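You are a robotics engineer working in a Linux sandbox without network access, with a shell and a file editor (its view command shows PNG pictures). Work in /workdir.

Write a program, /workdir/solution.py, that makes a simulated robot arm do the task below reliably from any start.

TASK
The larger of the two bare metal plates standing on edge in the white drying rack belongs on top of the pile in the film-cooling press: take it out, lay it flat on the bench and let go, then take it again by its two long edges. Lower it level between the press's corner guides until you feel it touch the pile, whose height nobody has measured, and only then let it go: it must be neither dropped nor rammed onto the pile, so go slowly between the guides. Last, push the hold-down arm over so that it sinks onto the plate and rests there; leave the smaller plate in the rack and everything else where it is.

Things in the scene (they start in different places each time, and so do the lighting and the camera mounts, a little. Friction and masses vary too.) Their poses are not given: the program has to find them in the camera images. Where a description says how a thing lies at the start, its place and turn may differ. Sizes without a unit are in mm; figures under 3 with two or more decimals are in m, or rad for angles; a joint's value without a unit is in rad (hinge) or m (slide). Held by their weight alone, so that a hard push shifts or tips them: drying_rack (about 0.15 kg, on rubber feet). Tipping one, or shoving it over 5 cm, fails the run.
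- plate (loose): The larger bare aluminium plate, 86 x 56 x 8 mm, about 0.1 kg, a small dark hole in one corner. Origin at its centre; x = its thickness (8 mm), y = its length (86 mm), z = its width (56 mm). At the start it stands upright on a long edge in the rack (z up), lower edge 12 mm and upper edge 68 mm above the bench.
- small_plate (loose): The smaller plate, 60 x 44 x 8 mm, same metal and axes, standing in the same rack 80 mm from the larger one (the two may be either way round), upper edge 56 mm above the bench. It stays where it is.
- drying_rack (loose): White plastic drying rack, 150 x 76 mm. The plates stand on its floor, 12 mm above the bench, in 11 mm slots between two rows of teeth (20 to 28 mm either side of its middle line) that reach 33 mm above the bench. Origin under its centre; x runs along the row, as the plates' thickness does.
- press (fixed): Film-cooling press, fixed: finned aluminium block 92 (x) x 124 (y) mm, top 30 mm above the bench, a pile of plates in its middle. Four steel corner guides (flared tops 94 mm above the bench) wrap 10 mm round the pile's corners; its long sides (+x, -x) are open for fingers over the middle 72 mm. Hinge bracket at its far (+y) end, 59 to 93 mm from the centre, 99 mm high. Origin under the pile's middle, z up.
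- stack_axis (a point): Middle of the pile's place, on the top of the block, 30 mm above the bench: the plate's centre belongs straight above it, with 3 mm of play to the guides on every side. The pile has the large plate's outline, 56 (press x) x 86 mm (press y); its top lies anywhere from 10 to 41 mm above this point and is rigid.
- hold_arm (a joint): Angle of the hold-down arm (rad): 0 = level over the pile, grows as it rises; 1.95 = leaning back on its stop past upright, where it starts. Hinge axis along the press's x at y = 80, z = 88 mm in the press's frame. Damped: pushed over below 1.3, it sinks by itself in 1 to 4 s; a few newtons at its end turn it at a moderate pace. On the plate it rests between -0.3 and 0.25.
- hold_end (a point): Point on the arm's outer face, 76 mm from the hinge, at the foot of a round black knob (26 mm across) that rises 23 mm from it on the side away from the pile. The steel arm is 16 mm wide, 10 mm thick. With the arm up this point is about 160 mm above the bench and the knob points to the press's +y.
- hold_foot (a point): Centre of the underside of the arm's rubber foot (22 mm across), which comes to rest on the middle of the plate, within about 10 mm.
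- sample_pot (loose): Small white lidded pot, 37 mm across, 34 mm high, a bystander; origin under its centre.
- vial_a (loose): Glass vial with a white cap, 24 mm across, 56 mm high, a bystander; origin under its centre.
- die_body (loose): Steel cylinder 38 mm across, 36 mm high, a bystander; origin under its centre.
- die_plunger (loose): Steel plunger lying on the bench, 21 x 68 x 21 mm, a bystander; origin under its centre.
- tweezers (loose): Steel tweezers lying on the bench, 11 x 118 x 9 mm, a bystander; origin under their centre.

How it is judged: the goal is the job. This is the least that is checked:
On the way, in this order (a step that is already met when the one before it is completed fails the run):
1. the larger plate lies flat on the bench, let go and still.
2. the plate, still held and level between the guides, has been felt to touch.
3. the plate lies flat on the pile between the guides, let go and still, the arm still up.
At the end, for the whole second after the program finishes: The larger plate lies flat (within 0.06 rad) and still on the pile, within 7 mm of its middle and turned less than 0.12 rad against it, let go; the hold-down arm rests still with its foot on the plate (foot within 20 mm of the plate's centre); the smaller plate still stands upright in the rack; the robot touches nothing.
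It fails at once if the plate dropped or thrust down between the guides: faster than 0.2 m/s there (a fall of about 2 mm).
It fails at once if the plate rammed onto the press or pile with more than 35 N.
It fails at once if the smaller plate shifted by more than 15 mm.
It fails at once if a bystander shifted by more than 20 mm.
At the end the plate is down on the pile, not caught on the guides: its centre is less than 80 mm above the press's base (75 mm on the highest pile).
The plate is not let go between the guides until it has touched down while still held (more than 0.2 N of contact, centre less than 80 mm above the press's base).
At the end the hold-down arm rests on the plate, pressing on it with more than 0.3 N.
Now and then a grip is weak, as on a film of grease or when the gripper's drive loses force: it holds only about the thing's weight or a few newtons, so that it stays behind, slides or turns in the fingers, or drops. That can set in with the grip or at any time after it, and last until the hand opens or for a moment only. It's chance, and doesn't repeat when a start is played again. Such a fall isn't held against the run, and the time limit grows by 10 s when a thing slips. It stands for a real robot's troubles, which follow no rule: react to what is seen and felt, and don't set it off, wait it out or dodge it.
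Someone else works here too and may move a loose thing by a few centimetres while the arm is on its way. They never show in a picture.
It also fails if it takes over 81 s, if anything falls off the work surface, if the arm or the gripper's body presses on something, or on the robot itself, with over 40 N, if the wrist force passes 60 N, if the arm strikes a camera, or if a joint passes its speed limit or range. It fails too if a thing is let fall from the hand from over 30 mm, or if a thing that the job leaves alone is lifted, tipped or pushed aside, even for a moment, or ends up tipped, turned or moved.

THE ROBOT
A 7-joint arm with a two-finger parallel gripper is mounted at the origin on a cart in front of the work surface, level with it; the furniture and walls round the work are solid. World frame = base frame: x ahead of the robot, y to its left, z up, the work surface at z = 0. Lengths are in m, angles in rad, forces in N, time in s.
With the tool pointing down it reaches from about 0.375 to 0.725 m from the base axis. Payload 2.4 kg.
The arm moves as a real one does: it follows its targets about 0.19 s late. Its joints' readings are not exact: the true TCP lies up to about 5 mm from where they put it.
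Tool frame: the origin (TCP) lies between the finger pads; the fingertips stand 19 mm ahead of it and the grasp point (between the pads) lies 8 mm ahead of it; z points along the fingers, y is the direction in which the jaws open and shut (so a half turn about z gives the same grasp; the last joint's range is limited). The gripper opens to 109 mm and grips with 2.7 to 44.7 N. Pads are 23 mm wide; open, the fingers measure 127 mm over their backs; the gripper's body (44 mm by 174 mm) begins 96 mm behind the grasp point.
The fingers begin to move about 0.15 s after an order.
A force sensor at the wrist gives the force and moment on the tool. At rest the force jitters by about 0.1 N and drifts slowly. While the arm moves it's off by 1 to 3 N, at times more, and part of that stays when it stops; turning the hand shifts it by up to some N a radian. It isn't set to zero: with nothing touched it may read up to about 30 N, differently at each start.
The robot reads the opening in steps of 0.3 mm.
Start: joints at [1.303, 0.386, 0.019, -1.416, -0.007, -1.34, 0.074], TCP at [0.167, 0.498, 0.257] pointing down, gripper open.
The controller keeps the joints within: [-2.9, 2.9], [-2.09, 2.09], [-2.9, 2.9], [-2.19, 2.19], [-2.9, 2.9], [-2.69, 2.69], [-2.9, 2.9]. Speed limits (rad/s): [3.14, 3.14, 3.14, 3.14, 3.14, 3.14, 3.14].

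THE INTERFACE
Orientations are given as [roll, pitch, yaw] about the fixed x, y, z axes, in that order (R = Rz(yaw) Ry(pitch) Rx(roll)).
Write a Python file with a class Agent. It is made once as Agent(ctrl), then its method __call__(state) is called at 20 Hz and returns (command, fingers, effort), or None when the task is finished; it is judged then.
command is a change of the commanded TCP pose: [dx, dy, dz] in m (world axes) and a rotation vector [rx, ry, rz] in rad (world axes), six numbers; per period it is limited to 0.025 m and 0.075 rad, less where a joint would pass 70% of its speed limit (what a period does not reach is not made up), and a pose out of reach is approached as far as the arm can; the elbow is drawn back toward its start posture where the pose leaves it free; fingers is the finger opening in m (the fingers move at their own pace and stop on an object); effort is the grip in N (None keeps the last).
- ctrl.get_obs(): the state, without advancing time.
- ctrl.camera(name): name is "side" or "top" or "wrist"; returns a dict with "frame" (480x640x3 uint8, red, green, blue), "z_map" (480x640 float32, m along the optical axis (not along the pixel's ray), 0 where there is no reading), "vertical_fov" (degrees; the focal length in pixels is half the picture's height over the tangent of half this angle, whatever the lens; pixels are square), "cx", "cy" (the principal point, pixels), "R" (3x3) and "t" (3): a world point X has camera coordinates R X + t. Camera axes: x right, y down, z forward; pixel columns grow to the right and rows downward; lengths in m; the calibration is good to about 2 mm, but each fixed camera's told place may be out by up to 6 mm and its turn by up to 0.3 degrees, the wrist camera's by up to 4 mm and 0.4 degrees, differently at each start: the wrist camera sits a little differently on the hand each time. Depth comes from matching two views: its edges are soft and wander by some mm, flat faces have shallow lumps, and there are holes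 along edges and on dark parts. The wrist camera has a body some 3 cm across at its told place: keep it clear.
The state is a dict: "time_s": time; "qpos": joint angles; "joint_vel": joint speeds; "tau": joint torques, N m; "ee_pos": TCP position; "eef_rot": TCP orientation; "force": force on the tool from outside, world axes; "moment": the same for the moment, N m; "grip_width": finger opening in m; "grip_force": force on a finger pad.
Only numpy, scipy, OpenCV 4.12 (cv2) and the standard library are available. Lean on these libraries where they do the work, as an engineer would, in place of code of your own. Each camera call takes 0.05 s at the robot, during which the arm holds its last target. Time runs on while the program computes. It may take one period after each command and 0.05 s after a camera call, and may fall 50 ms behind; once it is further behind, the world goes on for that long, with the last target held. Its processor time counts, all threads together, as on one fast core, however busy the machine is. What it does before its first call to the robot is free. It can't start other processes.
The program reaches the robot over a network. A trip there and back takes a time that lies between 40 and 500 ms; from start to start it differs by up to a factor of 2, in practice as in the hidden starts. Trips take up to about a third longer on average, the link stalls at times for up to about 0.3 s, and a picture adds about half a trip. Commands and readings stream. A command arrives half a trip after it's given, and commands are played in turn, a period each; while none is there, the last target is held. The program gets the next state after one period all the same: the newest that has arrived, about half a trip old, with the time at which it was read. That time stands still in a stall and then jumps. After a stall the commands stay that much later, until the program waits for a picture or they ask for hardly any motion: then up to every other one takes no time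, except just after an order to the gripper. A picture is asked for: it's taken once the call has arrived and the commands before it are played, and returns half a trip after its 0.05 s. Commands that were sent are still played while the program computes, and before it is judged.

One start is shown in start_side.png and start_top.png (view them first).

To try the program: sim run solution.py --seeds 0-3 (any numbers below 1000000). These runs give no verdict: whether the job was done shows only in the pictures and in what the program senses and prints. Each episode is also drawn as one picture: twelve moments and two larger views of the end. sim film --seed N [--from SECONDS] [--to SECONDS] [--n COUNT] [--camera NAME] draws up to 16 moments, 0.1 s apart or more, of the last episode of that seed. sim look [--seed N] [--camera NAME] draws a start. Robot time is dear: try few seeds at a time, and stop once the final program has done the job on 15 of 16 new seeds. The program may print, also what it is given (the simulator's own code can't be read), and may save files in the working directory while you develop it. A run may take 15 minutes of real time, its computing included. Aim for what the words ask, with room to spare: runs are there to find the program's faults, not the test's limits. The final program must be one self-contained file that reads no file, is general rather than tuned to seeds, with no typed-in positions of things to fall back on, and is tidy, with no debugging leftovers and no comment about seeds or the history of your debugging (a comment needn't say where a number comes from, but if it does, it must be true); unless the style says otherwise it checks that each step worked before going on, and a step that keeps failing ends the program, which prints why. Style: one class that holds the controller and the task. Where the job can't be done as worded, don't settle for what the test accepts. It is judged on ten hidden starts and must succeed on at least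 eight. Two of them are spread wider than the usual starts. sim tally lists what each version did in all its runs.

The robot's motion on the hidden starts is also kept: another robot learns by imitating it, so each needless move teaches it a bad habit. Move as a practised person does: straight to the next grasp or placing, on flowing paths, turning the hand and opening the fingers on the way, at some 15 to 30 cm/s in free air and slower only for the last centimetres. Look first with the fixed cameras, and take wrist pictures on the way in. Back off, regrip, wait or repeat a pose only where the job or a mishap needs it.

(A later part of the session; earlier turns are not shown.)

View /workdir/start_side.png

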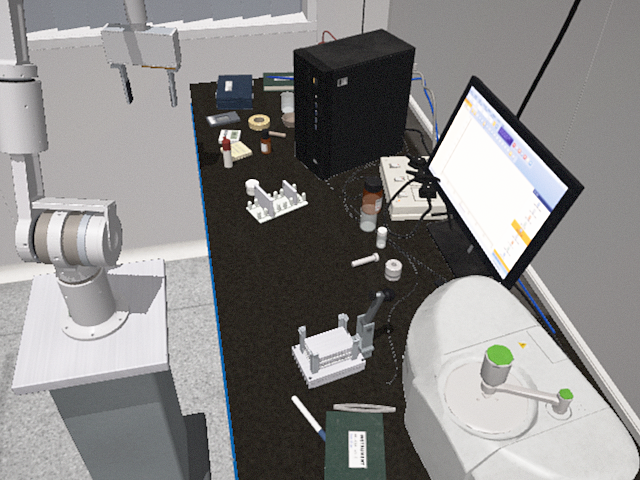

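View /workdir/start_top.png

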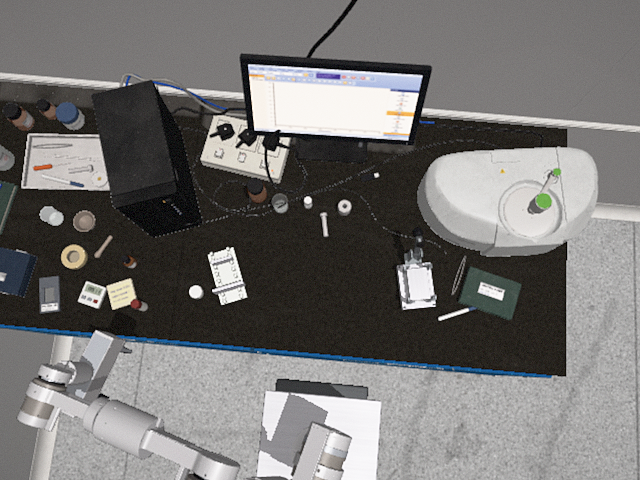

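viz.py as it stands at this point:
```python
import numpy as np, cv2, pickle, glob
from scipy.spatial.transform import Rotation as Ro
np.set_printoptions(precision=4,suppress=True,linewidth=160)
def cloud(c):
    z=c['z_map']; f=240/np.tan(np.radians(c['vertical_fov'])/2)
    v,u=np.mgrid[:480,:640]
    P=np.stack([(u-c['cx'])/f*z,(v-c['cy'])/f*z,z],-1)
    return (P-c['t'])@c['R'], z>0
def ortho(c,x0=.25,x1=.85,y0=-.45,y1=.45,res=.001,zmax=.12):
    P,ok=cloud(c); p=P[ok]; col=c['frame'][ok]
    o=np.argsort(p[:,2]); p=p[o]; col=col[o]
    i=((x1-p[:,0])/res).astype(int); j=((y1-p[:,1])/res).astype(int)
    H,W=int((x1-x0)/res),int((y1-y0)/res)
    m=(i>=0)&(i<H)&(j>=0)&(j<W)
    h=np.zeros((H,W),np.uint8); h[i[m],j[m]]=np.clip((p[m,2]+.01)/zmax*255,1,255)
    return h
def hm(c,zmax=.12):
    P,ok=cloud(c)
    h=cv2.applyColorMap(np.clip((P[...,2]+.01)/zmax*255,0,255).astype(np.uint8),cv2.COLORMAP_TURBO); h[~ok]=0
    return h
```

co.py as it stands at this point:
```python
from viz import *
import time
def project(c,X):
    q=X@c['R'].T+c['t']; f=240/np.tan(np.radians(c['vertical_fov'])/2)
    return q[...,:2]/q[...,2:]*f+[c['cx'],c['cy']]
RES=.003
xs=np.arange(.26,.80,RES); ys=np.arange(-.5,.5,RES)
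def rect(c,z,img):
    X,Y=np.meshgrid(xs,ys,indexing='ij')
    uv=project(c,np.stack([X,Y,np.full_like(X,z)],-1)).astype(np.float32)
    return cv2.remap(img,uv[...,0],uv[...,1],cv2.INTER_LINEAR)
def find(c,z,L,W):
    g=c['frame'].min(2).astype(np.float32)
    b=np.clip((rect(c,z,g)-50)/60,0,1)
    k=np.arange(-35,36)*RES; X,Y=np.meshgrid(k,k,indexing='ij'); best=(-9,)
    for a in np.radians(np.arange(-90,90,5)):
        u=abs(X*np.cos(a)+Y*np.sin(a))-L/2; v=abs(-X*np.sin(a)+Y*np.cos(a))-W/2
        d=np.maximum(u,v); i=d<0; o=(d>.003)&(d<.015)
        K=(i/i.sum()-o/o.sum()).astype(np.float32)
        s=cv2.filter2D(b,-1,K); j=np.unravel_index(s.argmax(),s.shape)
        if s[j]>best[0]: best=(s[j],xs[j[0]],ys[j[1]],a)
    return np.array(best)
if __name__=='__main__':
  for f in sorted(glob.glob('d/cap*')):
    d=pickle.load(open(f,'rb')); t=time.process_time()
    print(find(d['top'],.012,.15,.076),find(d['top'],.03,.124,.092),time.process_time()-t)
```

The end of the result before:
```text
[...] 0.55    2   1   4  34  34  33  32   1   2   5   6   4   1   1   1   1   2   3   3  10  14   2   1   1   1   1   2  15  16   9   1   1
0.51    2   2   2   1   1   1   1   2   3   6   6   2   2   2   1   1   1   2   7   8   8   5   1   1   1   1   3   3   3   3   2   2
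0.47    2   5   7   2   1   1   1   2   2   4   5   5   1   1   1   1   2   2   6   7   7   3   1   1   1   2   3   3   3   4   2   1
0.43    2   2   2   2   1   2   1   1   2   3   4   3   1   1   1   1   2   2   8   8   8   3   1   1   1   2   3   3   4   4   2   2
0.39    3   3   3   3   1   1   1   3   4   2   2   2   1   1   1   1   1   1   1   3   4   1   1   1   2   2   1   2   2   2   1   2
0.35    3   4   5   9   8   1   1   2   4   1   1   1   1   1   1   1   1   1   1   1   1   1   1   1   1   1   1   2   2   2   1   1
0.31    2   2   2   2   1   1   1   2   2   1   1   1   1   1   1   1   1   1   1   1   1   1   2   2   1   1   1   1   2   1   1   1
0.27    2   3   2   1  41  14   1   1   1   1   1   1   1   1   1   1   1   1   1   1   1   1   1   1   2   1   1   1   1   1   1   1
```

```bash
cd /workdir; cat > fi.py <<'E'
from viz import *
def toolcloud(c,o):
    P,ok=cloud(c); R=Ro.from_euler('xyz',o['eef_rot']).as_matrix()
    return (P-o['ee_pos'])@R,ok
if __name__=='__main__':
  log,pics=pickle.load(open('d/ex1.pkl','rb'))
  for c in pics:
    if c['name']!='wrist': continue
    P,ok=cloud(c); m=ok&(abs(P[...,2])<.02)&(c['frame'].max(2)<70); p=P[m]
    A=np.c_[p[:,:2]-np.median(p[:,:2],0),np.ones(len(p))]; w=np.linalg.lstsq(A,p[:,2],rcond=None)[0]
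    r=p[:,2]-A@w
    print(np.median(c['z_map'][m]),w,1.48*np.median(abs(r)),c['obs']['grip_width'])
  rows=[]
  for f in sorted(glob.glob('d/cap*'))[:4]:
    d=pickle.load(open(f,'rb')); c=d['wrist']; print(c['vertical_fov'],c['cx'],c['cy'])
    T,ok=toolcloud(c,d['obs']); m=ok&(c['z_map']<.23); p=T[m]; col=c['frame'][m][:,::-1]
    ims=[]
    for a,b,oa,ob in((1,2,.1,.11),(0,2,.05,.11)):
        im=np.full((450,600 if a==1 else 300,3),(200,255,200),np.uint8)
        i=((p[:,b]+ob)*3000).astype(int); j=((p[:,a]+oa)*3000).astype(int); k=(i>=0)&(i<450)&(j>=0)&(j<im.shape[1])
        im[i[k],j[k]]=col[k]
        for v in ((-.0545,.0545) if a==1 else (-.0115,.0115,.022)): cv2.line(im,(int((v+oa)*3000),0),(int((v+oa)*3000),450),(0,0,255))
        for v in (.019,-.088): cv2.line(im,(0,int((v+ob)*3000)),(600,int((v+ob)*3000)),(0,0,255))
        ims.append(im)
    rows.append(np.hstack(ims))
  cv2.imwrite('m.png',np.vstack([np.hstack(rows[:2]),np.hstack(rows[2:])]))
  d=pickle.load(open(sorted(glob.glob('d/cap*'))[5],'rb'))
  r=[]
  for n,sl in (('top',np.s_[150:290,340:500]),('side',np.s_[230:400,300:460])):
    c=d[n]; r.append(cv2.resize(np.hstack([c['frame'][...,::-1][sl],hm(c,.25)[sl]]),None,fx=4,fy=4,interpolation=cv2.INTER_NEAREST))
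  cv2.imwrite('m2.png',np.vstack(r))
E
python3 fi.py
```

View /workdir/m.png

View /workdir/m2.png

```text
0.291035 [0.0023 0.0052 0.0072] 0.0007694542254931871 0.10888500000000001
0.36958465 [0.0046 0.0034 0.0081] 0.0008424983141346636 0.10888500000000001
0.2896238 [0.0037 0.0034 0.0073] 0.0007675721375006538 0.10888500000000001
0.27401492 [0.0037 0.0034 0.0071] 0.0007546423662284309 0.10888500000000001
0.35290045 [0.0041 0.0038 0.0074] 0.000825352673024587 0.056100000000000004
0.3504572 [ 0.0008 -0.0033  0.0071] 0.0008452051246539921 0.00051
0.32226408 [ 0.0029 -0.0018  0.0067] 0.0009492928492077272 0.08593500000000001
0.32731387 [0.0064 0.0033 0.0068] 0.0008759998097632326 0.08593500000000001
0.3947617 [0.0158 0.0073 0.0081] 0.0021760273657683254 0.08593500000000001
65.72996906666964 321.59151275208046 244.96277692531436
65.72996906666964 321.59151275208046 244.96277692531436
65.72996906666964 321.59151275208046 244.96277692531436
65.72996906666964 321.59151275208046 244.96277692531436
```

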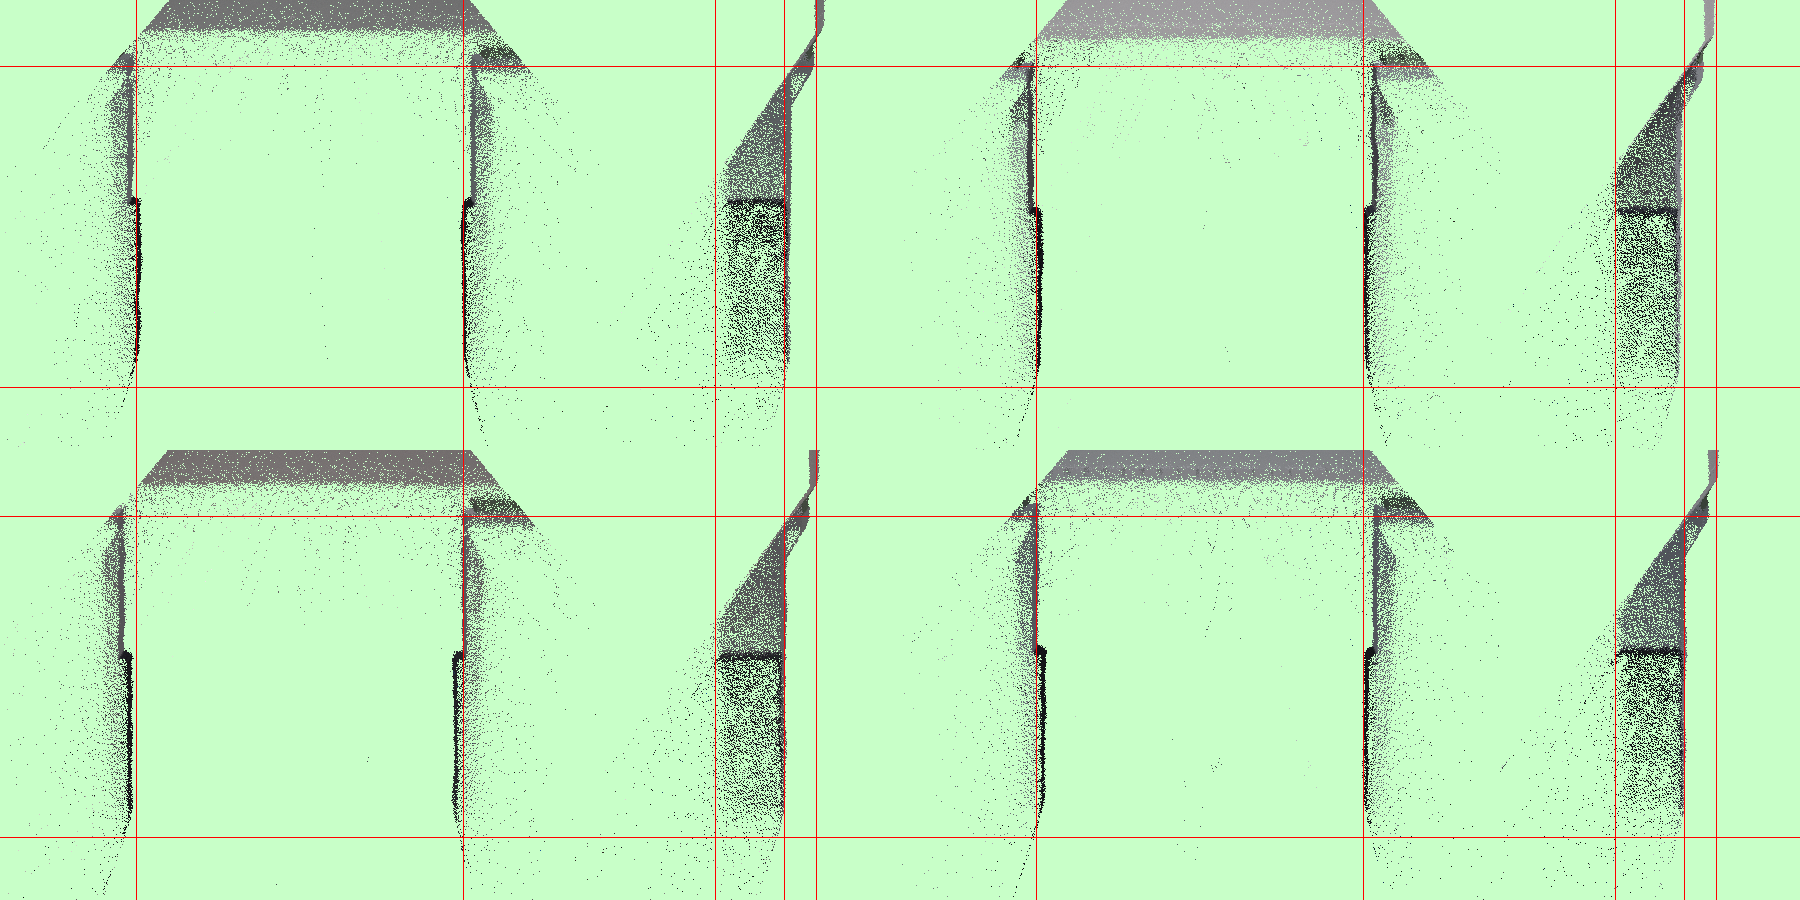

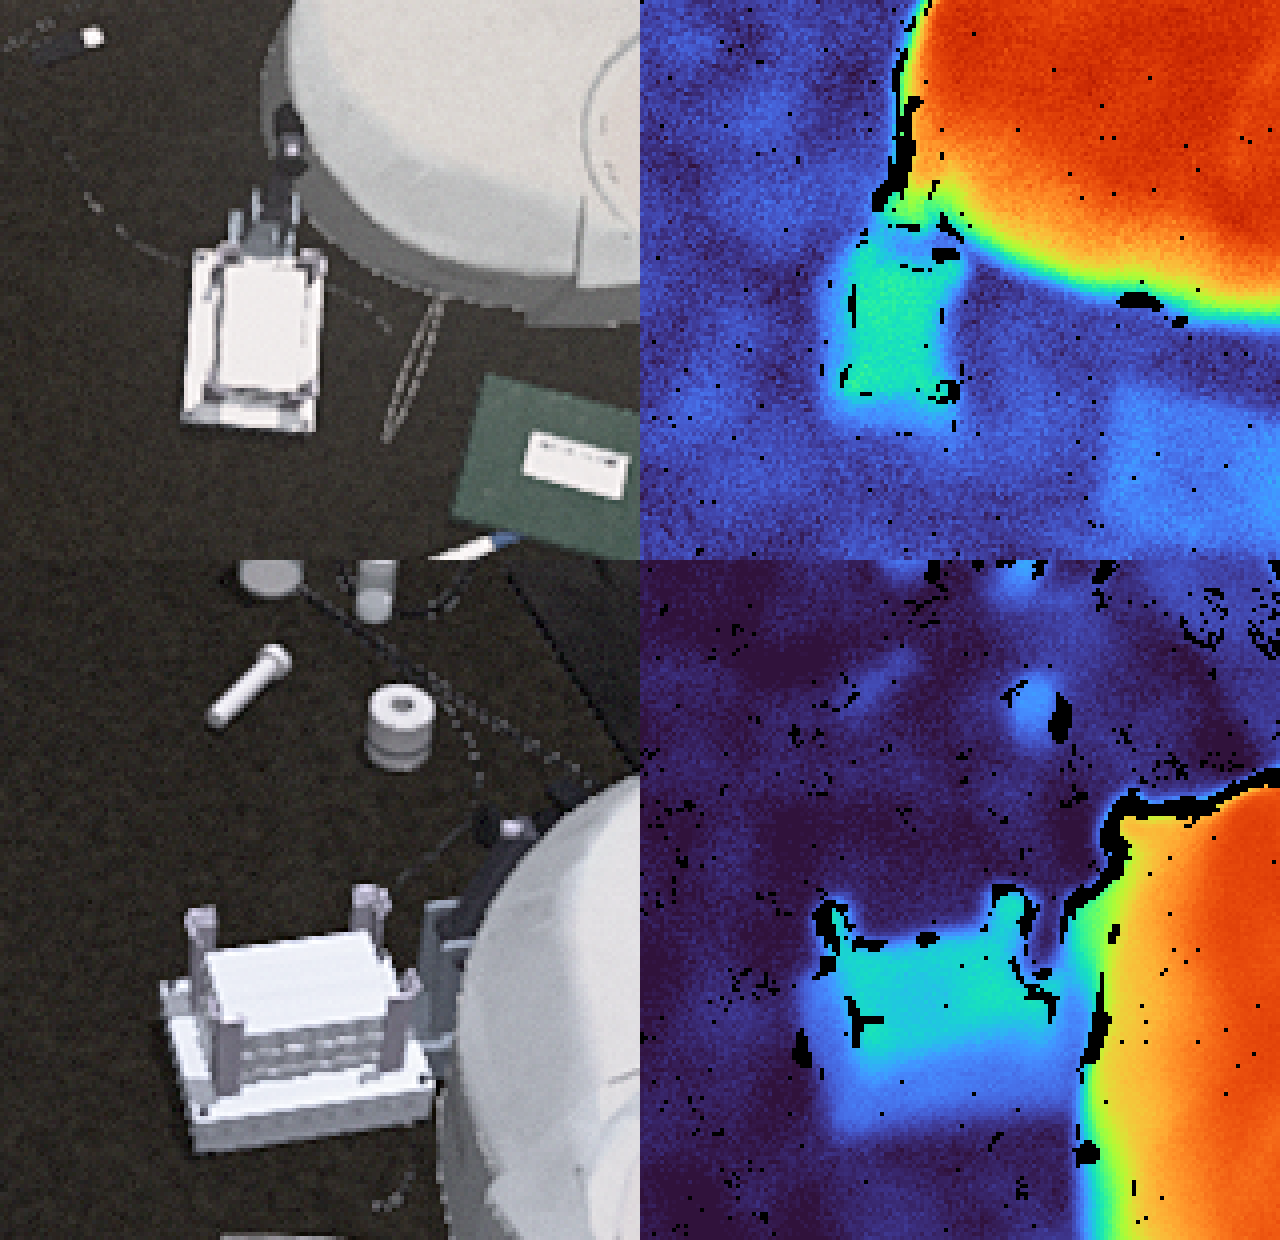

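```bash
cd /workdir; for s in $(seq 10 45); do sim look --seed $s --camera top; done > lk.txt; python3 -c "
import cv2,numpy as np
fs=[l.split()[-1] for l in open('lk.txt')]
im=[cv2.imread(f)[130:350,150:470].copy() for f in fs]
for i,m in enumerate(im): cv2.putText(m,str(i+10),(150,210),0,.6,(0,255,255),2)
cv2.imwrite('m.png',np.vstack([np.hstack(im[i:i+6]) for i in range(0,36,6)]))"
```

View /workdir/m.png

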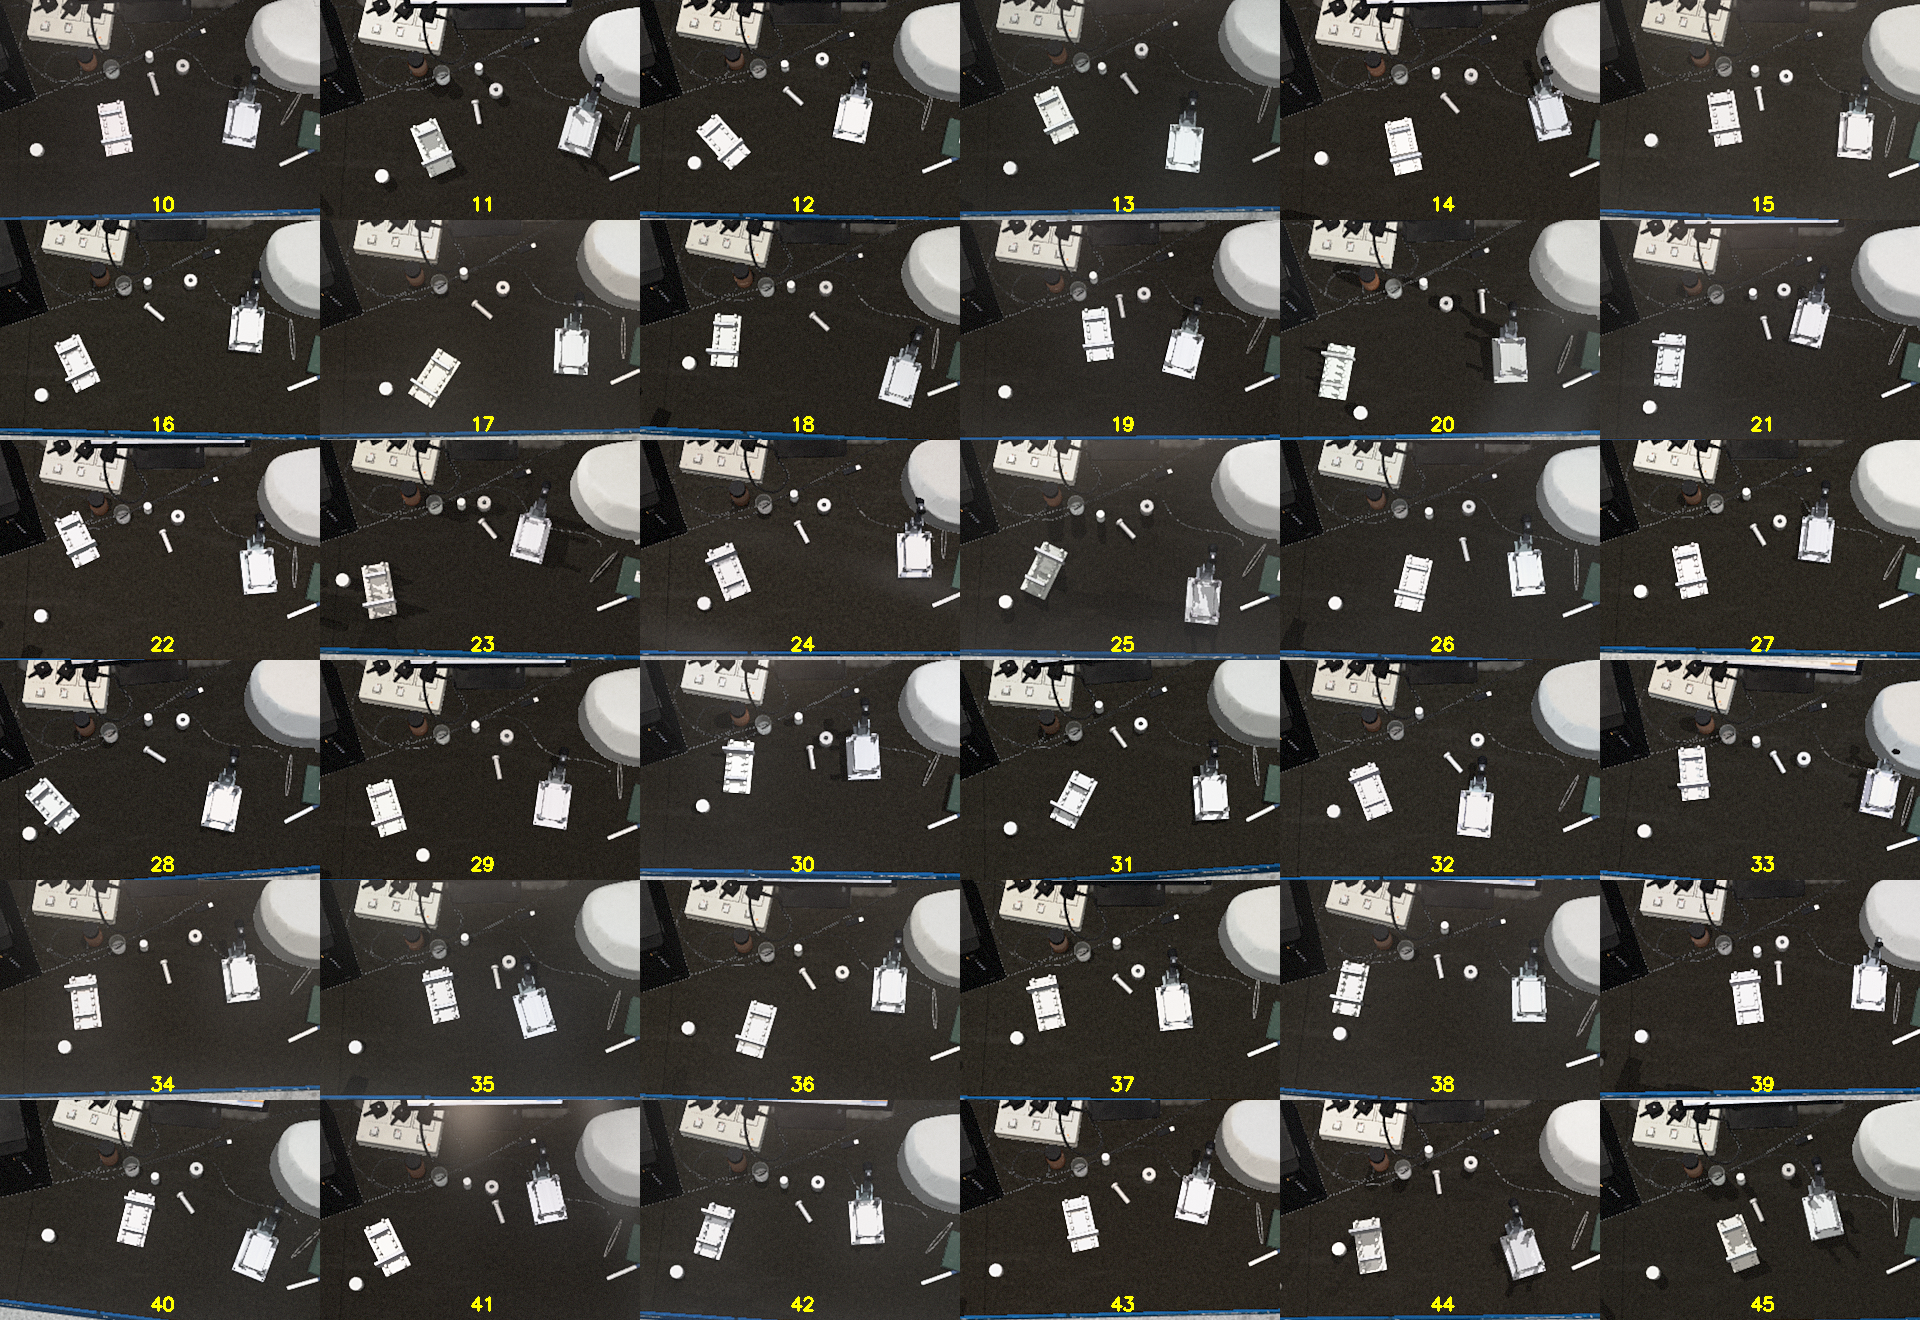

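```bash
cd /workdir; cat > fi2.py <<'E'
from fi import *
def cal(c,o):
    T,ok=toolcloud(c,o); g=c['frame'].mean(2); w=o['grip_width']/2
    out=[]
    for s in (1,-1):
        y=T[...,1]*s
        fin=ok&(abs(y-w)<.008)&(abs(T[...,0])<.018)&(T[...,2]>-.07)&(T[...,2]<.01)
        pad=fin&(abs(T[...,0])<.006)&(T[...,2]>-.033)&(T[...,2]<0)
        y0=np.median(y[pad])
        edge=fin&(y>y0+.002)&(y<y0+.006)&(T[...,0]>.004)&(T[...,2]>-.035)&(T[...,2]<0)
        x0=np.median(T[...,0][edge])
        strip=fin&(abs(T[...,0]-x0+.0095)<.005)&(abs(y-y0)<.005)
        z=T[...,2][strip]; gg=g[strip]
        lo=np.median(gg[(z>-.035)&(z<-.02)]); hi=np.median(gg[(z<-.05)])
        k=(z>-.055)&(z<-.03)
        z0=np.quantile(z[k],np.mean(gg[k]>(lo+hi)/2))
        out+= [x0*1e3,(y0-w)*1e3,z0*1e3,lo,hi]
    return np.array(out)
np.set_printoptions(precision=2)
A=[]
for f in sorted(glob.glob('d/cap*')):
    d=pickle.load(open(f,'rb')); A.append(cal(d['wrist'],d['obs'])); print(A[-1])
print(np.mean(A,0))
log,pics=pickle.load(open('d/ex1.pkl','rb'))
for c in pics:
    if c['name']=='wrist' and c['obs']['grip_width']>.05: print(cal(c,c['obs']))
# rectified finger side
ims=[]
from co import project
for f in sorted(glob.glob('d/cap*')):
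    d=pickle.load(open(f,'rb')); c=d['wrist'];o=d['obs']; a=cal(c,o)/1e3
    R=Ro.from_euler('xyz',o['eef_rot']).as_matrix()
    Z,Y=np.meshgrid(np.arange(-.055,.03,.0001),np.arange(-.068,-.048,.0001),indexing='ij')
    X=np.stack([np.full_like(Z,a[5]),Y-a[6],Z+a[7]+.042],-1)@R.T+o['ee_pos']
    uv=project(c,X).astype(np.float32); im=cv2.remap(c['frame'][...,::-1],uv[...,0],uv[...,1],cv2.INTER_CUBIC)
    im=cv2.convertScaleAbs(im,alpha=1.6)
    for z in (-.042,.019): cv2.line(im,(0,int((z+.055)*1e4)),(200,int((z+.055)*1e4)),(0,0,255))
    ims.append(im)
cv2.imwrite('m.png',np.hstack(ims))
ims=[]
for c in pics[3:6]:
    P,ok=cloud(c); a=-.25; Rz=Ro.from_euler('z',a).as_matrix(); row=[]
    X,Y=np.meshgrid(np.arange(.09,-.08,-.0003),np.arange(.07,-.07,-.0003),indexing='ij')
    for z in (.037,.077):
        W=np.stack([X,Y,np.full_like(X,z)],-1)@Rz.T+[.474,-.111,0]
        uv=project(c,W).astype(np.float32); row.append(cv2.remap(c['frame'][...,::-1] if z<.05 else hm(c),uv[...,0],uv[...,1],cv2.INTER_LINEAR))
    ims.append(np.vstack(row))
cv2.imwrite('m2.png',np.hstack(ims))
E
python3 fi2.py
```

View /workdir/m.png

View /workdir/m2.png

```text
[ 12.51   0.19 -43.46  24.    92.67  12.43  -0.56 -43.54  24.    92.33]
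[  9.34   0.89 -40.28  23.67  73.67   9.62  -1.05 -40.38  19.    61.67]
[ 11.18  -2.51 -42.23  34.67  86.    10.65   2.26 -42.08  24.    85.33]
[ 11.03   0.98 -43.58  21.67  86.    10.92  -2.23 -43.99  21.33  85.67]
[ 15.     1.43 -39.41  24.    66.67  15.37  -1.08 -39.24  24.    69.33]
[ 12.25   1.43 -44.24  21.5   70.    12.13  -1.31 -44.01  21.    64.  ]
[ 13.5    0.3  -38.64  28.17  67.    13.28  -0.64 -38.7   31.    68.33]
[ 12.36  -0.73 -42.31  15.67  62.    11.76   1.15 -41.5   15.33  61.67]
[ 12.15   0.25 -41.77  24.17  75.5   12.02  -0.43 -41.68  22.46  73.54]
[ 11.1    0.99 -43.51  38.   138.33  10.86  -2.02 -44.26  38.   138.  ]
[ 11.14   0.96 -43.75  34.67 127.67  10.87  -2.08 -44.27  34.67 127.  ]
[ 11.     1.1  -43.75  39.67 143.33  10.89  -1.93 -44.16  39.67 142.67]
[ 10.98   1.03 -43.75  38.   138.33  10.82  -1.98 -44.36  38.   137.67]
[ 10.98   0.97 -44.26  22.33  90.    10.45  -2.27 -44.19  22.67  89.67]
[ 10.62   1.11 -43.7   30.   114.67  10.7   -1.85 -44.06  30.   113.  ]
[ 10.88   0.97 -43.75  23.33  92.33  10.83  -1.74 -44.08  23.67  92.  ]
[ 10.98   1.04 -43.99  35.   125.67  11.07  -1.99 -43.93  26.   101.  ]
```

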